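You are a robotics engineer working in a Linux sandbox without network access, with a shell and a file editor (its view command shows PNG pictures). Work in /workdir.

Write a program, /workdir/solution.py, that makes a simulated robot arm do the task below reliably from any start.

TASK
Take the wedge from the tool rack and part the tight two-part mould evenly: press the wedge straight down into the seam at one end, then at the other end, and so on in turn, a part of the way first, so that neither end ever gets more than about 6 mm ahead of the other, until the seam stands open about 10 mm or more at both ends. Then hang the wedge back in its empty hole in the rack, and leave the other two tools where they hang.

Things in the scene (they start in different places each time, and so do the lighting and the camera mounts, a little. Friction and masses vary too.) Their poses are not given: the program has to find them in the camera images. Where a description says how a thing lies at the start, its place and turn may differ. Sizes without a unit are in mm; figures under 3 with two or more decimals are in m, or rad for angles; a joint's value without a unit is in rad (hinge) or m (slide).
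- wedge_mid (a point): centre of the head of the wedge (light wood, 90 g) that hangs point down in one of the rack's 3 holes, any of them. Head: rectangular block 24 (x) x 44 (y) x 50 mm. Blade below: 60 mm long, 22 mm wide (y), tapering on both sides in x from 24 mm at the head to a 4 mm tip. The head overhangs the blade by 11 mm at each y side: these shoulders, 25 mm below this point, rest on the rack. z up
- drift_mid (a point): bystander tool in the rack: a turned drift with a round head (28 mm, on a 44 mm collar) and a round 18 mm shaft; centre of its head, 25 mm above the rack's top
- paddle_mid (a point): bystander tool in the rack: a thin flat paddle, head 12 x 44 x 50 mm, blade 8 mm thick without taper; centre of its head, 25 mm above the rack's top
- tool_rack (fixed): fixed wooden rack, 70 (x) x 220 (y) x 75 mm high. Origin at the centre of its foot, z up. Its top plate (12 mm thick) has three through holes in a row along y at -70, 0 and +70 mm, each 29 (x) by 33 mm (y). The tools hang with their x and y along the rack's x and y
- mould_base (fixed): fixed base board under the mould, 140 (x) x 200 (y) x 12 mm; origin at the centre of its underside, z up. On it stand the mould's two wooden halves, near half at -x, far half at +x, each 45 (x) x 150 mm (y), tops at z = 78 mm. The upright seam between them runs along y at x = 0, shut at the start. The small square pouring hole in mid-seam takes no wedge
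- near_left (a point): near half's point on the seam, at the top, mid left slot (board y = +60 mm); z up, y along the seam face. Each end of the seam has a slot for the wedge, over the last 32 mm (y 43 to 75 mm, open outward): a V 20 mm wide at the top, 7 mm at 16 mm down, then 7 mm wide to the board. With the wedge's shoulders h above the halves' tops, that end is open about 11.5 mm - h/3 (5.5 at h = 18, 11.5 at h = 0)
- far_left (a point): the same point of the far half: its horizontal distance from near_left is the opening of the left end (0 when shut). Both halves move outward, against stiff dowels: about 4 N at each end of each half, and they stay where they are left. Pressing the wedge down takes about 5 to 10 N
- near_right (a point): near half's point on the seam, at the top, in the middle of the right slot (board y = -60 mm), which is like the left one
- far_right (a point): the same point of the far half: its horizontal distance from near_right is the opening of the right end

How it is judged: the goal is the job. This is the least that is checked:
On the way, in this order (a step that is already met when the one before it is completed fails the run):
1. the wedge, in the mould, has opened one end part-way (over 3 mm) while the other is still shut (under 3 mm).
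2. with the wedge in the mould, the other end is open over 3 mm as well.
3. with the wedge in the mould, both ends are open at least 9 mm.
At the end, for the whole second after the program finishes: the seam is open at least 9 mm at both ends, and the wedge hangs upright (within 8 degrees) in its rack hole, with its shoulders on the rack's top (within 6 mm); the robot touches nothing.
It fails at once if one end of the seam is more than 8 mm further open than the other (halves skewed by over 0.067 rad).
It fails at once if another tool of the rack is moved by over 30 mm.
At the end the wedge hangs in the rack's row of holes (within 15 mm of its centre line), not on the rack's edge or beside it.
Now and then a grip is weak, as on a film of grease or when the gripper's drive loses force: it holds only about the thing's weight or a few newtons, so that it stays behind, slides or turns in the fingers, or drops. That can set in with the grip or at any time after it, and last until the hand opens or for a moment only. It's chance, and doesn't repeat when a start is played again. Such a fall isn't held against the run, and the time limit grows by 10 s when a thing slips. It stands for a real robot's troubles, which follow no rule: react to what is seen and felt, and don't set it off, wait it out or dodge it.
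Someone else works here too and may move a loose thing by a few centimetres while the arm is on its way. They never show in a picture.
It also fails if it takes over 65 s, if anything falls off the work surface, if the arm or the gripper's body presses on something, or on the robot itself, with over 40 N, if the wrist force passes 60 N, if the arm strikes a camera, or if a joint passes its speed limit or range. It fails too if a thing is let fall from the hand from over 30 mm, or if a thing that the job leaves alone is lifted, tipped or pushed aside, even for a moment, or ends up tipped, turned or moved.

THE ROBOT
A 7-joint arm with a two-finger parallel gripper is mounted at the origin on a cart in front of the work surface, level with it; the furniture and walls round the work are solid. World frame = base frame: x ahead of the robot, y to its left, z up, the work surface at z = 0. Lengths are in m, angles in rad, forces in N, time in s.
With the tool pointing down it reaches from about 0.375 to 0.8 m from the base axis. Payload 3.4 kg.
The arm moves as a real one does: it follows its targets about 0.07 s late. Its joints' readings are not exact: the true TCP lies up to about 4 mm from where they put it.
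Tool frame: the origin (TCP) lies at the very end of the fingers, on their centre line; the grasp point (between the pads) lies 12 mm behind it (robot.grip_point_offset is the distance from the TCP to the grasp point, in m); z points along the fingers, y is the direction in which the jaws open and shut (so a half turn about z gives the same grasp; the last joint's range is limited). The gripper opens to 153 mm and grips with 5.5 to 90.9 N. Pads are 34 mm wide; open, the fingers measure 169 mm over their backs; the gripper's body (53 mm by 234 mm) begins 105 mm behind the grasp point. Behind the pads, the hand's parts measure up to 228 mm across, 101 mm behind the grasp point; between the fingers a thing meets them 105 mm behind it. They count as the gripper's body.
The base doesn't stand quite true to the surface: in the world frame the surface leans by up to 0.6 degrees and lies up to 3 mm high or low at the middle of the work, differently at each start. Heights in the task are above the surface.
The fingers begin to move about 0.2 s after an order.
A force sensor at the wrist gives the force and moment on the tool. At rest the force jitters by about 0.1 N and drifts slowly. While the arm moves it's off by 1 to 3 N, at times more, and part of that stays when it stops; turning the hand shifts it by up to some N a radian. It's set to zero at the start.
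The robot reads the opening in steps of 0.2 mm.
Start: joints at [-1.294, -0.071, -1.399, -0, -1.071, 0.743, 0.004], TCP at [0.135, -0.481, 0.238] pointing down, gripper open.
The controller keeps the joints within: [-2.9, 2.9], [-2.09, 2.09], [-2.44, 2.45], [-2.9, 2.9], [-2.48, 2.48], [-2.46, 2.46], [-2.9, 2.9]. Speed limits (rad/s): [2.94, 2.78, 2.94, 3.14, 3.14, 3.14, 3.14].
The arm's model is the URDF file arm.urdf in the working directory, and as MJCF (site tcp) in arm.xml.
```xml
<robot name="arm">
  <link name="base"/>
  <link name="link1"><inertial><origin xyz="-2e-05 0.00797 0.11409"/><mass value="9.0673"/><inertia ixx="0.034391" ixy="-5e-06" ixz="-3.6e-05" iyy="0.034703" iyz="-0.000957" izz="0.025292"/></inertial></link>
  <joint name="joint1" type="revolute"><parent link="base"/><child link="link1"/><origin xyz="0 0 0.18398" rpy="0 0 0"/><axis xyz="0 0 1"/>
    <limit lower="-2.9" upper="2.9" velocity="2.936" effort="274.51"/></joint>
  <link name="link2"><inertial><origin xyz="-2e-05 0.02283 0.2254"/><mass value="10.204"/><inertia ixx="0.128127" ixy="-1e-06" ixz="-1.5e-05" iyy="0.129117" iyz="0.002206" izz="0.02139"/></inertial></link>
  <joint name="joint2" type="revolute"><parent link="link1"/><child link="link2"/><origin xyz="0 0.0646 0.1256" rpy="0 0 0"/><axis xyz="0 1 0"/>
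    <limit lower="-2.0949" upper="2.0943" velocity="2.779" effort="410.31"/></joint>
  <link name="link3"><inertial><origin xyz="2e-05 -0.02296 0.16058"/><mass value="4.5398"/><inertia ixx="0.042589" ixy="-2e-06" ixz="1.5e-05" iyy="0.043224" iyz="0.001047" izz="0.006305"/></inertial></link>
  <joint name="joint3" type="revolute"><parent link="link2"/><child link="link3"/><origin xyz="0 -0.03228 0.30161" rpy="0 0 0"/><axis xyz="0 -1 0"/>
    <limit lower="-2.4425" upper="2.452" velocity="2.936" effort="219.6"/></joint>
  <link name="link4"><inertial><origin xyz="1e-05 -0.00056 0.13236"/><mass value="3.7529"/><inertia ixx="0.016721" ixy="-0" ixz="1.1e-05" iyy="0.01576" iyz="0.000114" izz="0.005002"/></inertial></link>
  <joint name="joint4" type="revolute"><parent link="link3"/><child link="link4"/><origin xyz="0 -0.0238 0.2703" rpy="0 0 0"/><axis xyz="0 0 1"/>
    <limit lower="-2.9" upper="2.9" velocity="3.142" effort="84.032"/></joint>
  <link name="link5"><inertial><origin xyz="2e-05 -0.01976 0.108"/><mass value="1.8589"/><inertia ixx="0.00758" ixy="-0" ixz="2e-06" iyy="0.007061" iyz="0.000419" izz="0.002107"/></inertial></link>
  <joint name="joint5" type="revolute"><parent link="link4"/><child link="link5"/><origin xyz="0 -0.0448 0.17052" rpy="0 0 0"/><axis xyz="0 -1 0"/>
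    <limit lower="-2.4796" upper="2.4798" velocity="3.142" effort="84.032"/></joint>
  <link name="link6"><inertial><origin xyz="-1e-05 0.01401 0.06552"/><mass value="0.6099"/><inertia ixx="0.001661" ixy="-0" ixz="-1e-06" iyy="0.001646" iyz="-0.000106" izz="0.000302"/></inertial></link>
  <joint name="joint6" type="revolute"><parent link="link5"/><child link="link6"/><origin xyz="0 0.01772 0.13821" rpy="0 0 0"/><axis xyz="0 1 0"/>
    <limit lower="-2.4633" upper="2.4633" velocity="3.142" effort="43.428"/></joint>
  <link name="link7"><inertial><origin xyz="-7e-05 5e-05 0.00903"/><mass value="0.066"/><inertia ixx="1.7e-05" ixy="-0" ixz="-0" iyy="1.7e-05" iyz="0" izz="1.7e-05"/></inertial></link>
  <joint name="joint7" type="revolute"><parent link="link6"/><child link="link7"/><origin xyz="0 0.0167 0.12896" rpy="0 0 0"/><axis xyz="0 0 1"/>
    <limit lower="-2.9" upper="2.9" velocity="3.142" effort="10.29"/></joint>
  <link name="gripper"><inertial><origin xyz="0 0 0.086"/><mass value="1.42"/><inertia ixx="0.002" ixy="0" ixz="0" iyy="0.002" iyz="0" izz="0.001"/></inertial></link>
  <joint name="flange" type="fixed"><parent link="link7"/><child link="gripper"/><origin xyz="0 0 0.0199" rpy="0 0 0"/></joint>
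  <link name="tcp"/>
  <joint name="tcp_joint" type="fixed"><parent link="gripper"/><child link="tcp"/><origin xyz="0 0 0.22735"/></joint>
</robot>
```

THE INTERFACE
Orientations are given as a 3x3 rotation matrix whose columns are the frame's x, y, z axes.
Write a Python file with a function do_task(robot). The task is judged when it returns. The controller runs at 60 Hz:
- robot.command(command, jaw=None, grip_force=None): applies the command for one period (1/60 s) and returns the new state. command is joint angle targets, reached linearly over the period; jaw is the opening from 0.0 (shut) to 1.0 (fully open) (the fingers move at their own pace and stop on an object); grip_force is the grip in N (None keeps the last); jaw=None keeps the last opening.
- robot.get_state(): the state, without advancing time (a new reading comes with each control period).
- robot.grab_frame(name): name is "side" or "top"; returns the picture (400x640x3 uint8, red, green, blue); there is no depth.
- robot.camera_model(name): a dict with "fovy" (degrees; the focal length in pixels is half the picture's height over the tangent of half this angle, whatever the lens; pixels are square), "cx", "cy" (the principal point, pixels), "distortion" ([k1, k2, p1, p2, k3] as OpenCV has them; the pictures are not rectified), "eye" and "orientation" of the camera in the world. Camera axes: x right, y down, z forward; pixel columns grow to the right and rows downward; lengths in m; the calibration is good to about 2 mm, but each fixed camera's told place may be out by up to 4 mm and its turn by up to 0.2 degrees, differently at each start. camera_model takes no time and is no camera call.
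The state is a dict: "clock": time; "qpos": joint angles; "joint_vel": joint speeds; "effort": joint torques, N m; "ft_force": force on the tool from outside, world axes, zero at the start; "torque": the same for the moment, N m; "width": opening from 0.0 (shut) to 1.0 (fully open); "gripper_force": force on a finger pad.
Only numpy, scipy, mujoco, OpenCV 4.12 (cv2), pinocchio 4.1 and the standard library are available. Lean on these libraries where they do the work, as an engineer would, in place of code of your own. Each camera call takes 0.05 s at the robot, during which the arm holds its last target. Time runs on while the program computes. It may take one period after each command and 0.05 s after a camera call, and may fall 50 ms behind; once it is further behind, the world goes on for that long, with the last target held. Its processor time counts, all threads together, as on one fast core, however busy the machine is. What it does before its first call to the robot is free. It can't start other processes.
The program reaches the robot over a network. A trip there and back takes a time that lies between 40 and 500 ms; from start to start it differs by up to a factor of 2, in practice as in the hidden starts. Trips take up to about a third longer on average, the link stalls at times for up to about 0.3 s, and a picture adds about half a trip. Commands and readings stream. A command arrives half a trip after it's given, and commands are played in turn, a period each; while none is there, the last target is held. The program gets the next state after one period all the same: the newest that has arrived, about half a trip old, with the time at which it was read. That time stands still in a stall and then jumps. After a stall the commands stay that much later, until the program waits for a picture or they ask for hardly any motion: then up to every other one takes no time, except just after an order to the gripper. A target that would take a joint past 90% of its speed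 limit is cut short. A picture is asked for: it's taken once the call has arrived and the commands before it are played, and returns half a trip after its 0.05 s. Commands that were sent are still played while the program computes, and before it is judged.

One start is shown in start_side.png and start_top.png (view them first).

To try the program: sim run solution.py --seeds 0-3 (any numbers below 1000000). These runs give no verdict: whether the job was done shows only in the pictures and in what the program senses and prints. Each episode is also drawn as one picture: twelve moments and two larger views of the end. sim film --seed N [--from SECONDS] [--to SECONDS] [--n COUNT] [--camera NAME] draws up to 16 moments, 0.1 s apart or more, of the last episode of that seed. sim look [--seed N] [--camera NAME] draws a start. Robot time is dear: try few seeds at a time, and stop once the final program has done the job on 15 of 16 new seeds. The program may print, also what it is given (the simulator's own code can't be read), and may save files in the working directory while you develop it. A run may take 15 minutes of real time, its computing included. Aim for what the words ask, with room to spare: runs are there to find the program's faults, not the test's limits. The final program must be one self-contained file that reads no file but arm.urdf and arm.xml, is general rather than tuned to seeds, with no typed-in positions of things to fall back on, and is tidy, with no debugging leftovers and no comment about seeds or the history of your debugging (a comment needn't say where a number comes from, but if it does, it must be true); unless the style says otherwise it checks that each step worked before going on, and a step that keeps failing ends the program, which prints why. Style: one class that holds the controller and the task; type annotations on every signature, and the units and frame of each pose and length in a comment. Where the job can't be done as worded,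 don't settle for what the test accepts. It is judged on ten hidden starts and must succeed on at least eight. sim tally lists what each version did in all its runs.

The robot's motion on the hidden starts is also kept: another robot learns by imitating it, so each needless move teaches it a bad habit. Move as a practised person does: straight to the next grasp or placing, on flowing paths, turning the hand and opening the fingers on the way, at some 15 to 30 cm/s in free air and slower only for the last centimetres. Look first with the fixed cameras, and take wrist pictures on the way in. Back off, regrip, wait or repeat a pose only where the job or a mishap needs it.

View /workdir/start_side.png

View /workdir/start_top.png

```bash
cd /workdir; ls -la; cat arm.xml; sim --help; sim run --help; sim look --help; sim film --help; nproc; python -V
```

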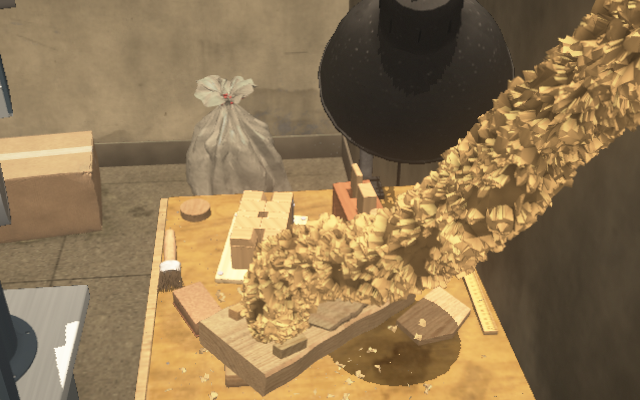

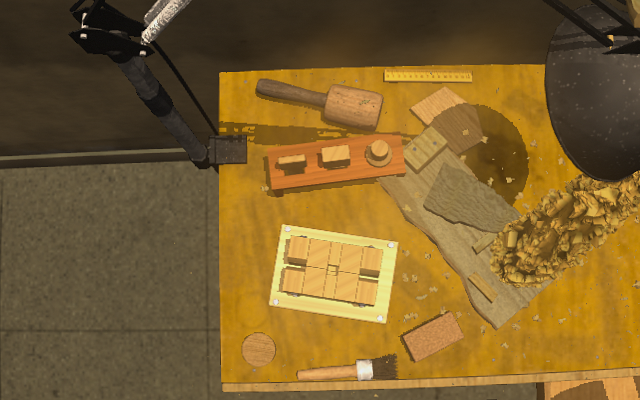

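```text
total 708
drwxr-xr-x  3 agent agent   4096 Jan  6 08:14 .
drwxr-xr-x 23 root  root    4096 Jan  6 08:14 ..
-rw-r--r--  1 agent agent   3488 Jan  1  1970 arm.urdf
-rw-r--r--  1 agent agent   2423 Jan  1  1970 arm.xml
drwxr-xr-x  2 agent agent   4096 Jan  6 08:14 pics
-rw-r--r--  1 agent agent 350708 Jan  1  1970 start_side.png
-rw-r--r--  1 agent agent 349956 Jan  1  1970 start_top.png
<mujoco model="arm">
  <compiler angle="radian" eulerseq="XYZ"/>
  <worldbody>
    <body name="link1" pos="0 0 0.18398" euler="0 0 0">
      <joint name="joint1" axis="0 0 1" range="-2.9 2.9" armature="11.5"/>
      <inertial pos="-2e-05 0.00797 0.11409" mass="9.0673" fullinertia="0.034391 0.034703 0.025292 -5e-06 -3.6e-05 -0.000957"/>
      <body name="link2" pos="0 0.0646 0.1256" euler="0 0 0">
        <joint name="joint2" axis="0 1 0" range="-2.0949 2.0943" armature="19.7"/>
        <inertial pos="-2e-05 0.02283 0.2254" mass="10.204" fullinertia="0.128127 0.129117 0.02139 -1e-06 -1.5e-05 0.002206"/>
        <body name="link3" pos="0 -0.03228 0.30161" euler="0 0 0">
          <joint name="joint3" axis="0 -1 0" range="-2.4425 2.452" armature="10.8"/>
          <inertial pos="2e-05 -0.02296 0.16058" mass="4.5398" fullinertia="0.042589 0.043224 0.006305 -2e-06 1.5e-05 0.001047"/>
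          <body name="link4" pos="0 -0.0238 0.2703" euler="0 0 0">
            <joint name="joint4" axis="0 0 1" range="-2.9 2.9" armature="1.33"/>
            <inertial pos="1e-05 -0.00056 0.13236" mass="3.7529" fullinertia="0.016721 0.01576 0.005002 -0 1.1e-05 0.000114"/>
            <body name="link5" pos="0 -0.0448 0.17052" euler="0 0 0">
              <joint name="joint5" axis="0 -1 0" range="-2.4796 2.4798" armature="0.683"/>
              <inertial pos="2e-05 -0.01976 0.108" mass="1.8589" fullinertia="0.00758 0.007061 0.002107 -0 2e-06 0.000419"/>
              <body name="link6" pos="0 0.01772 0.13821" euler="0 0 0">
                <joint name="joint6" axis="0 1 0" range="-2.4633 2.4633" armature="0.244"/>
                <inertial pos="-1e-05 0.01401 0.06552" mass="0.6099" fullinertia="0.001661 0.001646 0.000302 -0 -1e-06 -0.000106"/>
                <body name="link7" pos="0 0.0167 0.12896" euler="0 0 0">
                  <joint name="joint7" axis="0 0 1" range="-2.9 2.9" armature="0.0309"/>
                  <inertial pos="-7e-05 5e-05 0.00903" mass="0.066" fullinertia="1.7e-05 1.7e-05 1.7e-05 -0 -0 0"/>
                  <body name="gripper" pos="0 0 0.0199" euler="0 0 0">
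                    <inertial pos="0 0 0.086" mass="1.42" diaginertia="0.002 0.002 0.001"/>
                    <site name="tcp" pos="0 0 0.22735"/>
                  </body>
                </body>
              </body>
            </body>
          </body>
        </body>
      </body>
    </body>
  </worldbody>
</mujoco>usage: sim [-h] {run,look,film,tally} ...

positional arguments:
  {run,look,film,tally}

options:
  -h, --help            show this help message and exit
usage: sim run [-h] [--seeds SEEDS] [--film] program

positional arguments:
  program

options:
  -h, --help     show this help message and exit
  --seeds SEEDS
  --film
usage: sim look [-h] [--seed SEED] [--camera CAMERA]

options:
  -h, --help       show this help message and exit
  --seed SEED
  --camera CAMERA
usage: sim film [-h] [--seed SEED] [--from START] [--to STOP] [--n N]
                [--camera CAMERA]

options:
  -h, --help       show this help message and exit
  --seed SEED
  --from START
  --to STOP
  --n N
  --camera CAMERA
4
Python 3.13.15
```

```bash
cd /workdir; for s in 0 1 2 3 4 5; do sim look --seed $s; done; ls -la pics; sim tally
```

```text
picture: /workdir/pics/look_1.png
picture: /workdir/pics/look_2.png
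picture: /workdir/pics/look_3.png
picture: /workdir/pics/look_4.png
picture: /workdir/pics/look_5.png
picture: /workdir/pics/look_6.png
total 2100
drwxr-xr-x 2 agent agent   4096 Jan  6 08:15 .
drwxr-xr-x 3 agent agent   4096 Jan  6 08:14 ..
-rw-r--r-- 1 agent agent 348046 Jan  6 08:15 look_1.png
-rw-r--r-- 1 agent agent 357618 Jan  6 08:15 look_2.png
-rw-r--r-- 1 agent agent 356377 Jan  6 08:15 look_3.png
-rw-r--r-- 1 agent agent 351799 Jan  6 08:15 look_4.png
-rw-r--r-- 1 agent agent 350185 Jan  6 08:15 look_5.png
-rw-r--r-- 1 agent agent 365851 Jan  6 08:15 look_6.png
no runs yet
```

```bash
cd /workdir; mkdir -p dev; cat > dev/cap.py <<'E'
import numpy as np, cv2, pickle, time, os
def do_task(robot):
    d={}
    t0=robot.get_state()['clock']
    for n in ('top','side'):
        d[n]=robot.grab_frame(n); d[n+'_m']=robot.camera_model(n)
        print(n, robot.get_state()['clock'], d[n+'_m'])
    d['st']=robot.get_state(); print(d['st'])
    k=len([f for f in os.listdir('/workdir/dev') if f.startswith('cap_')])
    pickle.dump(d,open('/workdir/dev/cap_%d_%d.pkl'%(time.time()*1000,os.getpid()),'wb'))
E
python - <<'E'
import cv2,numpy as np
im=[cv2.imread(f'/workdir/pics/look_{i}.png') for i in range(1,7)]
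print(im[0].shape)
cv2.imwrite('/workdir/dev/m.png',np.vstack([np.hstack(im[i:i+2]) for i in (0,2,4)]))
E
```

View /workdir/dev/m.png

```text
(400, 640, 3)
```

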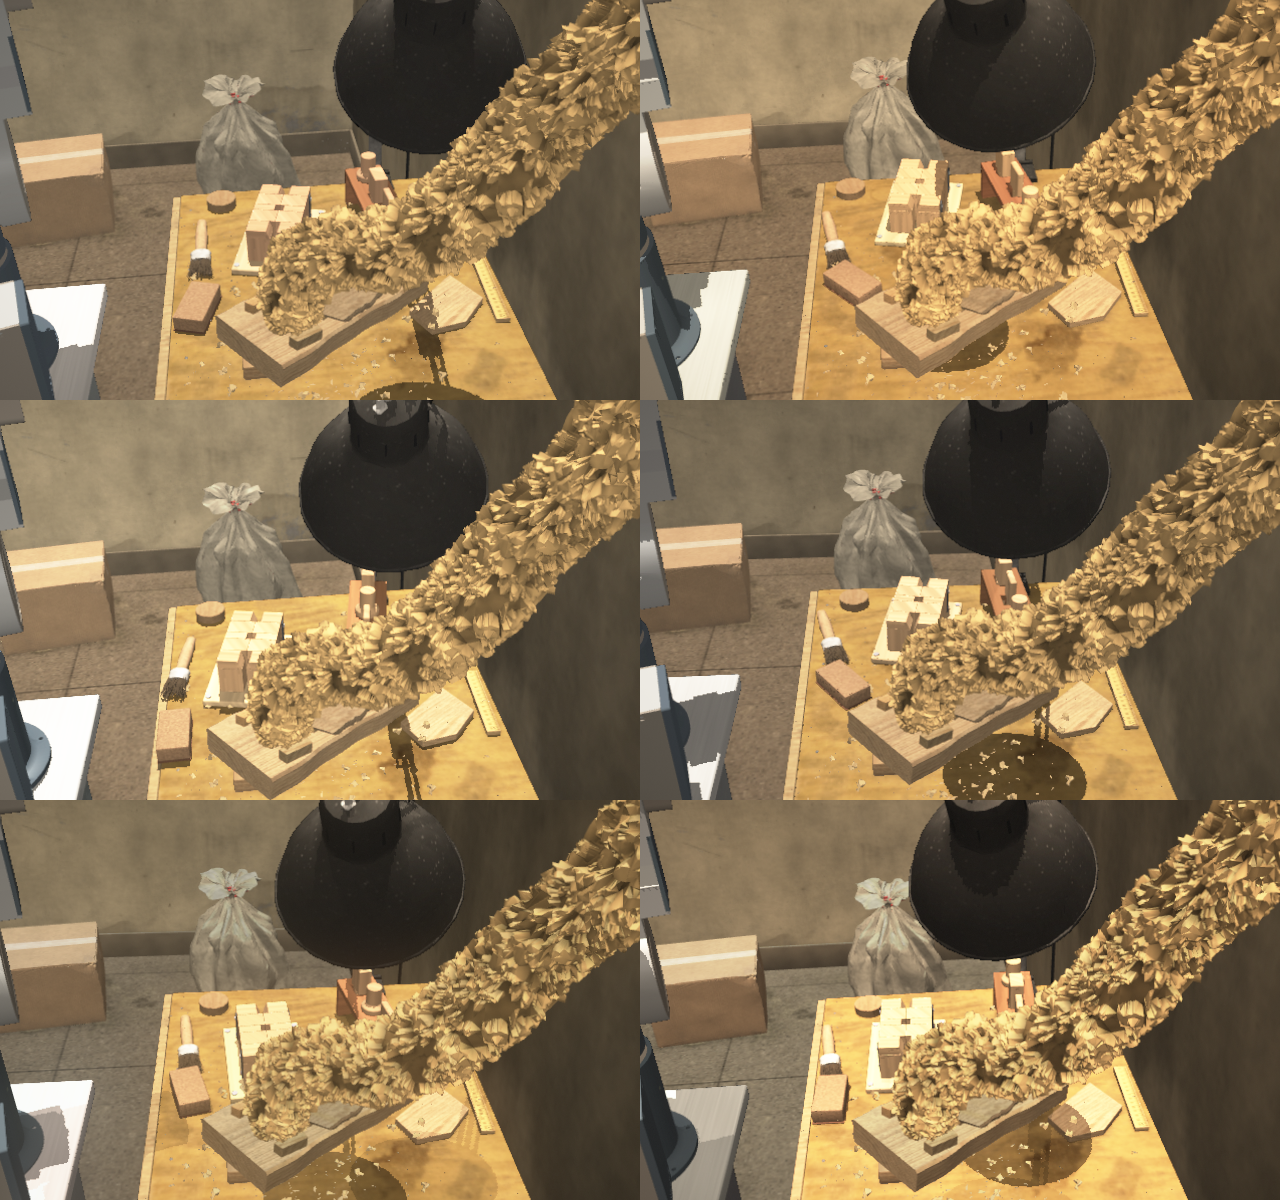

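```bash
cd /workdir; time sim run dev/cap.py --seeds 0-7; ls dev pics
```

```text
seed 0: ran (1.57 s)
  peaks (forces smoothed over 0.04 s; joint_speed as a share of its limit): {'wrist_N': 0.03, 'joint_speed': 0.0}
  printed:
    top 0.1083 {'fovy': 27.287666494725375, 'cx': 329.0058041803551, 'cy': 219.51948607274454, 'distortion': array([-0.27965182,  0.        ,  0.        ,  0.        ,  0.        ]), 'eye': array([0.34342023, 0.21371159, 1.38752534]), 'orientation': array([[ 0.00403821, -0.98808795,  0.15383725],
           [-0.99994944, -0.00257324,  0.00972079],
           [-0.00920913, -0.15386873, -0.98804838]])}
    side 0.2333 {'fovy': 29.68058849909469, 'cx': 323.1358389035732, 'cy': 207.99755945342483, 'distortion': array([0.06512703, 0.        , 0.        , 0.        , 0.        ]), 'eye': array([ 0.41480839, -0.88670333,  0.80734107]), 'orientation': array([[ 0.9930463 , -0.07966455,  0.08667531],
           [-0.11613735, -0.54244956,  0.83202199],
           [-0.01926567, -0.8363026 , -0.54792956]])}
    {'clock': 0.2333, 'qpos': array([-1.29429498e+00, -7.04851862e-02, -1.39860413e+00,  6.88668738e-05,
           -1.07124128e+00,  7.42793158e-01,  3.69397234e-03]), 'joint_vel': array([ 0.00065306, -0.00099203, -0.00041604, -0.00036718, -0.00078186,
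            0.00029408, -0.00038404]), 'effort': array([-1.10788037e-01, -3.70278739e+01,  4.32668824e+01, -1.93423681e+00,
            3.27462496e+00,  2.49479141e-03,  4.96031039e-03]), 'ft_force': array([-0.00972625, -0.00589713, -0.07826469]), 'torque': array([-0.01089892, -0.00605698,  0.02200244]), 'gripper_force': 0.0, 'width': 0.9993198168737736}
seed 1: ran (1.64 s)
  peaks (forces smoothed over 0.04 s; joint_speed as a share of its limit): {'wrist_N': 0.04, 'joint_speed': 0.0}
  printed:
    top 0.1333 {'fovy': 27.287666494725375, 'cx': 329.0058041803551, 'cy': 219.51948607274454, 'distortion': array([-0.27965182,  0.        ,  0.        ,  0.        ,  0.        ]), 'eye': array([0.35687802, 0.21074597, 1.38328588]), 'orientation': array([[-1.92409514e-02, -9.92433627e-01,  1.21265337e-01],
           [-9.99814843e-01,  1.90679635e-02, -2.58689459e-03],
           [ 2.55038157e-04, -1.21292658e-01, -9.92616757e-01]])}
    side 0.3083 {'fovy': 29.68058849909469, 'cx': 323.1358389035732, 'cy': 207.99755945342483, 'distortion': array([0.06512703, 0.        , 0.        , 0.        , 0.        ]), 'eye': array([ 0.43910848, -0.87653562,  0.83499796]), 'orientation': array([[ 0.99524322, -0.06943583,  0.06833453],
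           [-0.09591751, -0.57562095,  0.81207165],
           [-0.01705208, -0.81476327, -0.57954295]])}
    {'clock': 0.3083, 'qpos': array([-1.29429481e+00, -7.04722909e-02, -1.39952221e+00,  7.20485284e-05,
           -1.07124141e+00,  7.42772097e-01,  3.70545182e-03]), 'joint_vel': array([-5.53649679e-04,  5.89153057e-04, -1.46309080e-05, -1.03786333e-03,
            6.56919761e-04,  1.84750415e-03, -9.14179928e-05]), 'effort': array([ 2.88435917e-01, -3.72617837e+01,  4.12603871e+01, -1.82885559e+00,
            3.22979433e+00,  2.53624165e-02, -3.60126771e-04]), 'ft_force': array([ 0.02539783,  0.14581119, -0.0690559 ]), 'torque': array([-0.00470227,  0.00435619,  0.00133711]), 'gripper_force': 0.0, 'width': 0.9993198168737736}
seed 2: ran (1.58 s)
  peaks (forces smoothed over 0.04 s; joint_speed as a share of its limit): {'wrist_N': 0.05, 'joint_speed': 0.0}
  printed:
    top 0.1167 {'fovy': 27.287666494725375, 'cx': 329.0058041803551, 'cy': 219.51948607274454, 'distortion': array([-0.27965182,  0.        ,  0.        ,  0.        ,  0.        ]), 'eye': array([0.32747087, 0.19365164, 1.40747197]), 'orientation': array([[-0.02880565, -0.98816699,  0.15065269],
           [-0.99939507,  0.03140937,  0.01493153],
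           [-0.01948675, -0.15013144, -0.98847398]])}
    side 0.25 {'fovy': 29.68058849909469, 'cx': 323.1358389035732, 'cy': 207.99755945342483, 'distortion': array([0.06512703, 0.        , 0.        , 0.        , 0.        ]), 'eye': array([ 0.43527062, -0.88899587,  0.82004423]), 'orientation': array([[ 0.99420364, -0.06929283,  0.08220477],
           [-0.10661928, -0.53703887,  0.83679243],
           [-0.01383656, -0.8407067 , -0.54131396]])}
    {'clock': 0.25, 'qpos': array([-1.29428395e+00, -7.04679374e-02, -1.39860330e+00,  7.34723251e-05,
           -1.07123720e+00,  7.42785070e-01,  3.69153933e-03]), 'joint_vel': array([ 0.00093853, -0.00033986,  0.00036196,  0.00063616,  0.00035444,
            0.00065342, -0.00017745]), 'effort': array([-1.85131191e-01, -3.69728012e+01,  4.32722895e+01, -1.96156102e+00,
            3.27153854e+00,  2.69159276e-03, -1.56757782e-03]), 'ft_force': array([-0.02177526, -0.13551405,  0.05462268]), 'torque': array([ 0.00336087,  0.00629559, -0.00919808]), 'gripper_force': 0.0, 'width': 0.9993198168737736}
seed 3: ran (1.64 s)
  peaks (forces smoothed over 0.04 s; joint_speed as a share of its limit): {'wrist_N': 0.03, 'joint_speed': 0.0}
  printed:
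    top 0.125 {'fovy': 27.287666494725375, 'cx': 329.0058041803551, 'cy': 219.51948607274454, 'distortion': array([-0.27965182,  0.        ,  0.        ,  0.        ,  0.        ]), 'eye': array([0.33151665, 0.19883451, 1.39950755]), 'orientation': array([[-0.01236011, -0.989116  ,  0.14661775],
           [-0.99981943,  0.01434179,  0.01246657],
           [-0.01443364, -0.14643718, -0.98911467]])}
    side 0.3 {'fovy': 29.68058849909469, 'cx': 323.1358389035732, 'cy': 207.99755945342483, 'distortion': array([0.06512703, 0.        , 0.        , 0.        , 0.        ]), 'eye': array([ 0.40617802, -0.88899122,  0.8180109 ]), 'orientation': array([[ 0.99457479, -0.02759048,  0.10029831],
           [-0.09862769, -0.55662193,  0.82489066],
           [ 0.03306911, -0.83030765, -0.55632333]])}
    {'clock': 0.3, 'qpos': array([-1.29428368e+00, -7.04900502e-02, -1.39859578e+00,  9.09729033e-05,
           -1.07124256e+00,  7.42791179e-01,  3.69978654e-03]), 'joint_vel': array([ 4.03505763e-04, -8.33929238e-04,  2.07556657e-05, -5.61952325e-04,
            1.34591769e-05, -5.31822491e-04,  3.51861947e-04]), 'effort': array([-3.92870525e-01, -3.73465365e+01,  4.32656630e+01, -2.03963067e+00,
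            3.23077225e+00,  2.44373082e-02, -9.76509850e-03]), 'ft_force': array([-0.02888245,  0.03590535, -0.04256992]), 'torque': array([ 0.00266215, -0.00528876, -0.00349101]), 'gripper_force': 0.0, 'width': 0.9993198168737736}
seed 4: ran (1.58 s)
  peaks (forces smoothed over 0.04 s; joint_speed as a share of its limit): {'wrist_N': 0.04, 'joint_speed': 0.0}
  printed:
    top 0.1083 {'fovy': 27.287666494725375, 'cx': 329.0058041803551, 'cy': 219.51948607274454, 'distortion': array([-0.27965182,  0.        ,  0.        ,  0.        ,  0.        ]), 'eye': array([0.35532261, 0.21092241, 1.38343009]), 'orientation': array([[-3.13537510e-02, -9.88189018e-01,  1.49998023e-01],
           [-9.99508315e-01,  3.09585874e-02, -4.96938997e-03],
           [ 2.66969680e-04, -1.50080080e-01, -9.88673808e-01]])}
    side 0.25 {'fovy': 29.68058849909469, 'cx': 323.1358389035732, 'cy': 207.99755945342483, 'distortion': array([0.06512703, 0.        , 0.        , 0.        , 0.        ]), 'eye': array([ 0.4262295 , -0.8735561 ,  0.83976799]), 'orientation': array([[ 0.99485978, -0.04583824,  0.09029329],
           [-0.10038474, -0.56356702,  0.81994824],
           [ 0.01330133, -0.8247976 , -0.56527162]])}
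    {'clock': 0.25, 'qpos': array([-1.29429453e+00, -7.04805869e-02, -1.39860237e+00,  8.39827060e-05,
           -1.07125150e+00,  7.42786417e-01,  3.69635178e-03]), 'joint_vel': array([-3.95415167e-04,  5.28503301e-04, -4.15743576e-04, -1.25414540e-05,
            7.13237653e-04,  4.70337114e-04, -5.23233132e-04]), 'effort': array([ 2.54615789e-01, -3.73589268e+01,  4.32885772e+01, -1.37122913e+00,
            3.22272073e+00,  3.63964011e-02, -1.03796976e-02]), 'ft_force': array([0.07732104, 0.0332918 , 0.04019967]), 'torque': array([ 0.00559168, -0.00583394,  0.00258424]), 'gripper_force': 0.0, 'width': 0.9993198168737736}
seed 5: ran (1.57 s)
  peaks (forces smoothed over 0.04 s; joint_speed as a share of its limit): {'wrist_N': 0.03, 'joint_speed': 0.0}
  printed:
    top 0.1083 {'fovy': 27.287666494725375, 'cx': 329.0058041803551, 'cy': 219.51948607274454, 'distortion': array([-0.27965182,  0.        ,  0.        ,  0.        ,  0.        ]), 'eye': array([0.32126371, 0.19693127, 1.40788079]), 'orientation': array([[-0.01836172, -0.98682293,  0.16075866],
           [-0.9997406 ,  0.02028821,  0.0103504 ],
           [-0.01347552, -0.16052691, -0.98693947]])}
    side 0.2417 {'fovy': 29.68058849909469, 'cx': 323.1358389035732, 'cy': 207.99755945342483, 'distortion': array([0.06512703, 0.        , 0.        , 0.        , 0.        ]), 'eye': array([ 0.44440079, -0.89397847,  0.8081457 ]), 'orientation': array([[ 0.99619741, -0.06136249,  0.06184946],
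           [-0.08521987, -0.53865696,  0.83820419],
           [-0.01811866, -0.84028765, -0.54183797]])}
    {'clock': 0.2417, 'qpos': array([-1.29429785e+00, -7.04725530e-02, -1.39860034e+00,  7.53610777e-05,
           -1.07124026e+00,  7.42786009e-01,  3.69736011e-03]), 'joint_vel': array([-0.00040699,  0.00064817,  0.00038623,  0.00043198,  0.00056821,
           -0.00027469, -0.00088193]), 'effort': array([-1.43766883e-01, -3.68419664e+01,  4.32636065e+01, -1.92934336e+00,
            3.30180315e+00, -6.34228155e-03, -7.37427895e-03]), 'ft_force': array([0.03512149, 0.04538917, 0.08475661]), 'torque': array([ 0.00779429, -0.00798374,  0.00333511]), 'gripper_force': 0.0, 'width': 0.9993198168737736}
seed 6: ran (1.55 s)
  peaks (forces smoothed over 0.04 s; joint_speed as a share of its limit): {'wrist_N': 0.03, 'joint_speed': 0.0}
  printed:
    top 0.1 {'fovy': 27.287666494725375, 'cx': 329.0058041803551, 'cy': 219.51948607274454, 'distortion': array([-0.27965182,  0.        ,  0.        ,  0.        ,  0.        ]), 'eye': array([0.33971734, 0.18735719, 1.41205164]), 'orientation': array([[ 0.02285388, -0.99008958,  0.13856521],
           [-0.99968787, -0.02123293,  0.01316525],
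           [-0.01009264, -0.13882284, -0.9902658 ]])}
    side 0.225 {'fovy': 29.68058849909469, 'cx': 323.1358389035732, 'cy': 207.99755945342483, 'distortion': array([0.06512703, 0.        , 0.        , 0.        , 0.        ]), 'eye': array([ 0.42428782, -0.89058143,  0.83469812]), 'orientation': array([[ 0.99485472, -0.05864698,  0.08261121],
           [-0.1012743 , -0.55350355,  0.8266664 ],
           [-0.00275589, -0.83077937, -0.55659505]])}
    {'clock': 0.225, 'qpos': array([-1.29431137e+00, -7.04683637e-02, -1.39953067e+00,  8.70208565e-05,
           -1.07123616e+00,  7.42790691e-01,  3.70123786e-03]), 'joint_vel': array([-6.01754289e-04, -1.41752962e-05,  2.62700706e-04, -3.97390354e-04,
           -8.66414976e-04, -4.10508273e-04,  1.00975542e-03]), 'effort': array([ 2.14721712e-01, -3.71435648e+01,  4.12302688e+01, -1.84360794e+00,
            3.23708130e+00,  1.30676130e-02,  6.69641083e-03]), 'ft_force': array([0.07583143, 0.07722935, 0.08256501]), 'torque': array([-0.00138584,  0.00758643, -0.00040201]), 'gripper_force': 0.0, 'width': 0.9993198168737736}
seed 7: ran (1.6 s)
  peaks (forces smoothed over 0.04 s; joint_speed as a share of its limit): {'wrist_N': 0.03, 'joint_speed': 0.0}
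  printed:
    top 0.1167 {'fovy': 27.287666494725375, 'cx': 329.0058041803551, 'cy': 219.51948607274454, 'distortion': array([-0.27965182,  0.        ,  0.        ,  0.        ,  0.        ]), 'eye': array([0.34079355, 0.2087782 , 1.37861771]), 'orientation': array([[-0.01657133, -0.9900446 ,  0.1397751 ],
           [-0.99980167,  0.01486324, -0.01325537],
           [ 0.01104589, -0.13996704, -0.99009455]])}
    side 0.2667 {'fovy': 29.68058849909469, 'cx': 323.1358389035732, 'cy': 207.99755945342483, 'distortion': array([0.06512703, 0.        , 0.        , 0.        , 0.        ]), 'eye': array([ 0.41320774, -0.90881899,  0.79555284]), 'orientation': array([[ 0.99579177, -0.02872587,  0.08702625],
           [-0.08894185, -0.53184499,  0.84215809],
           [ 0.02209275, -0.84635438, -0.5321618 ]])}
    {'clock': 0.2667, 'qpos': array([-1.29430283e+00, -7.04944949e-02, -1.39859398e+00,  7.45391576e-05,
           -1.07124678e+00,  7.42787913e-01,  3.69506507e-03]), 'joint_vel': array([ 0.00041062,  0.00017078,  0.00021414,  0.00059267, -0.00103106,
           -0.00091118,  0.00032151]), 'effort': array([-2.96588534e-01, -3.69709085e+01,  4.32661102e+01, -1.47562315e+00,
            3.27896709e+00,  2.01006822e-02,  2.89235249e-03]), 'ft_force': array([-0.07585205,  0.11893599,  0.03853758]), 'torque': array([ 0.00884645,  0.00115637, -0.00868887]), 'gripper_force': 0.0, 'width': 0.9993198168737736}
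8 run
dev:
cap.py
cap_1799223393810_982.pkl
cap_1799223393891_983.pkl
cap_1799223393949_980.pkl
cap_1799223393980_984.pkl
cap_1799223396762_1016.pkl
cap_1799223396852_1013.pkl
cap_1799223397547_1019.pkl
cap_1799223397668_1022.pkl
m.png

pics:
look_1.png
look_2.png
look_3.png
look_4.png
look_5.png
look_6.png

real	0m7.050s
user	0m0.023s
sys	0m0.004s
```

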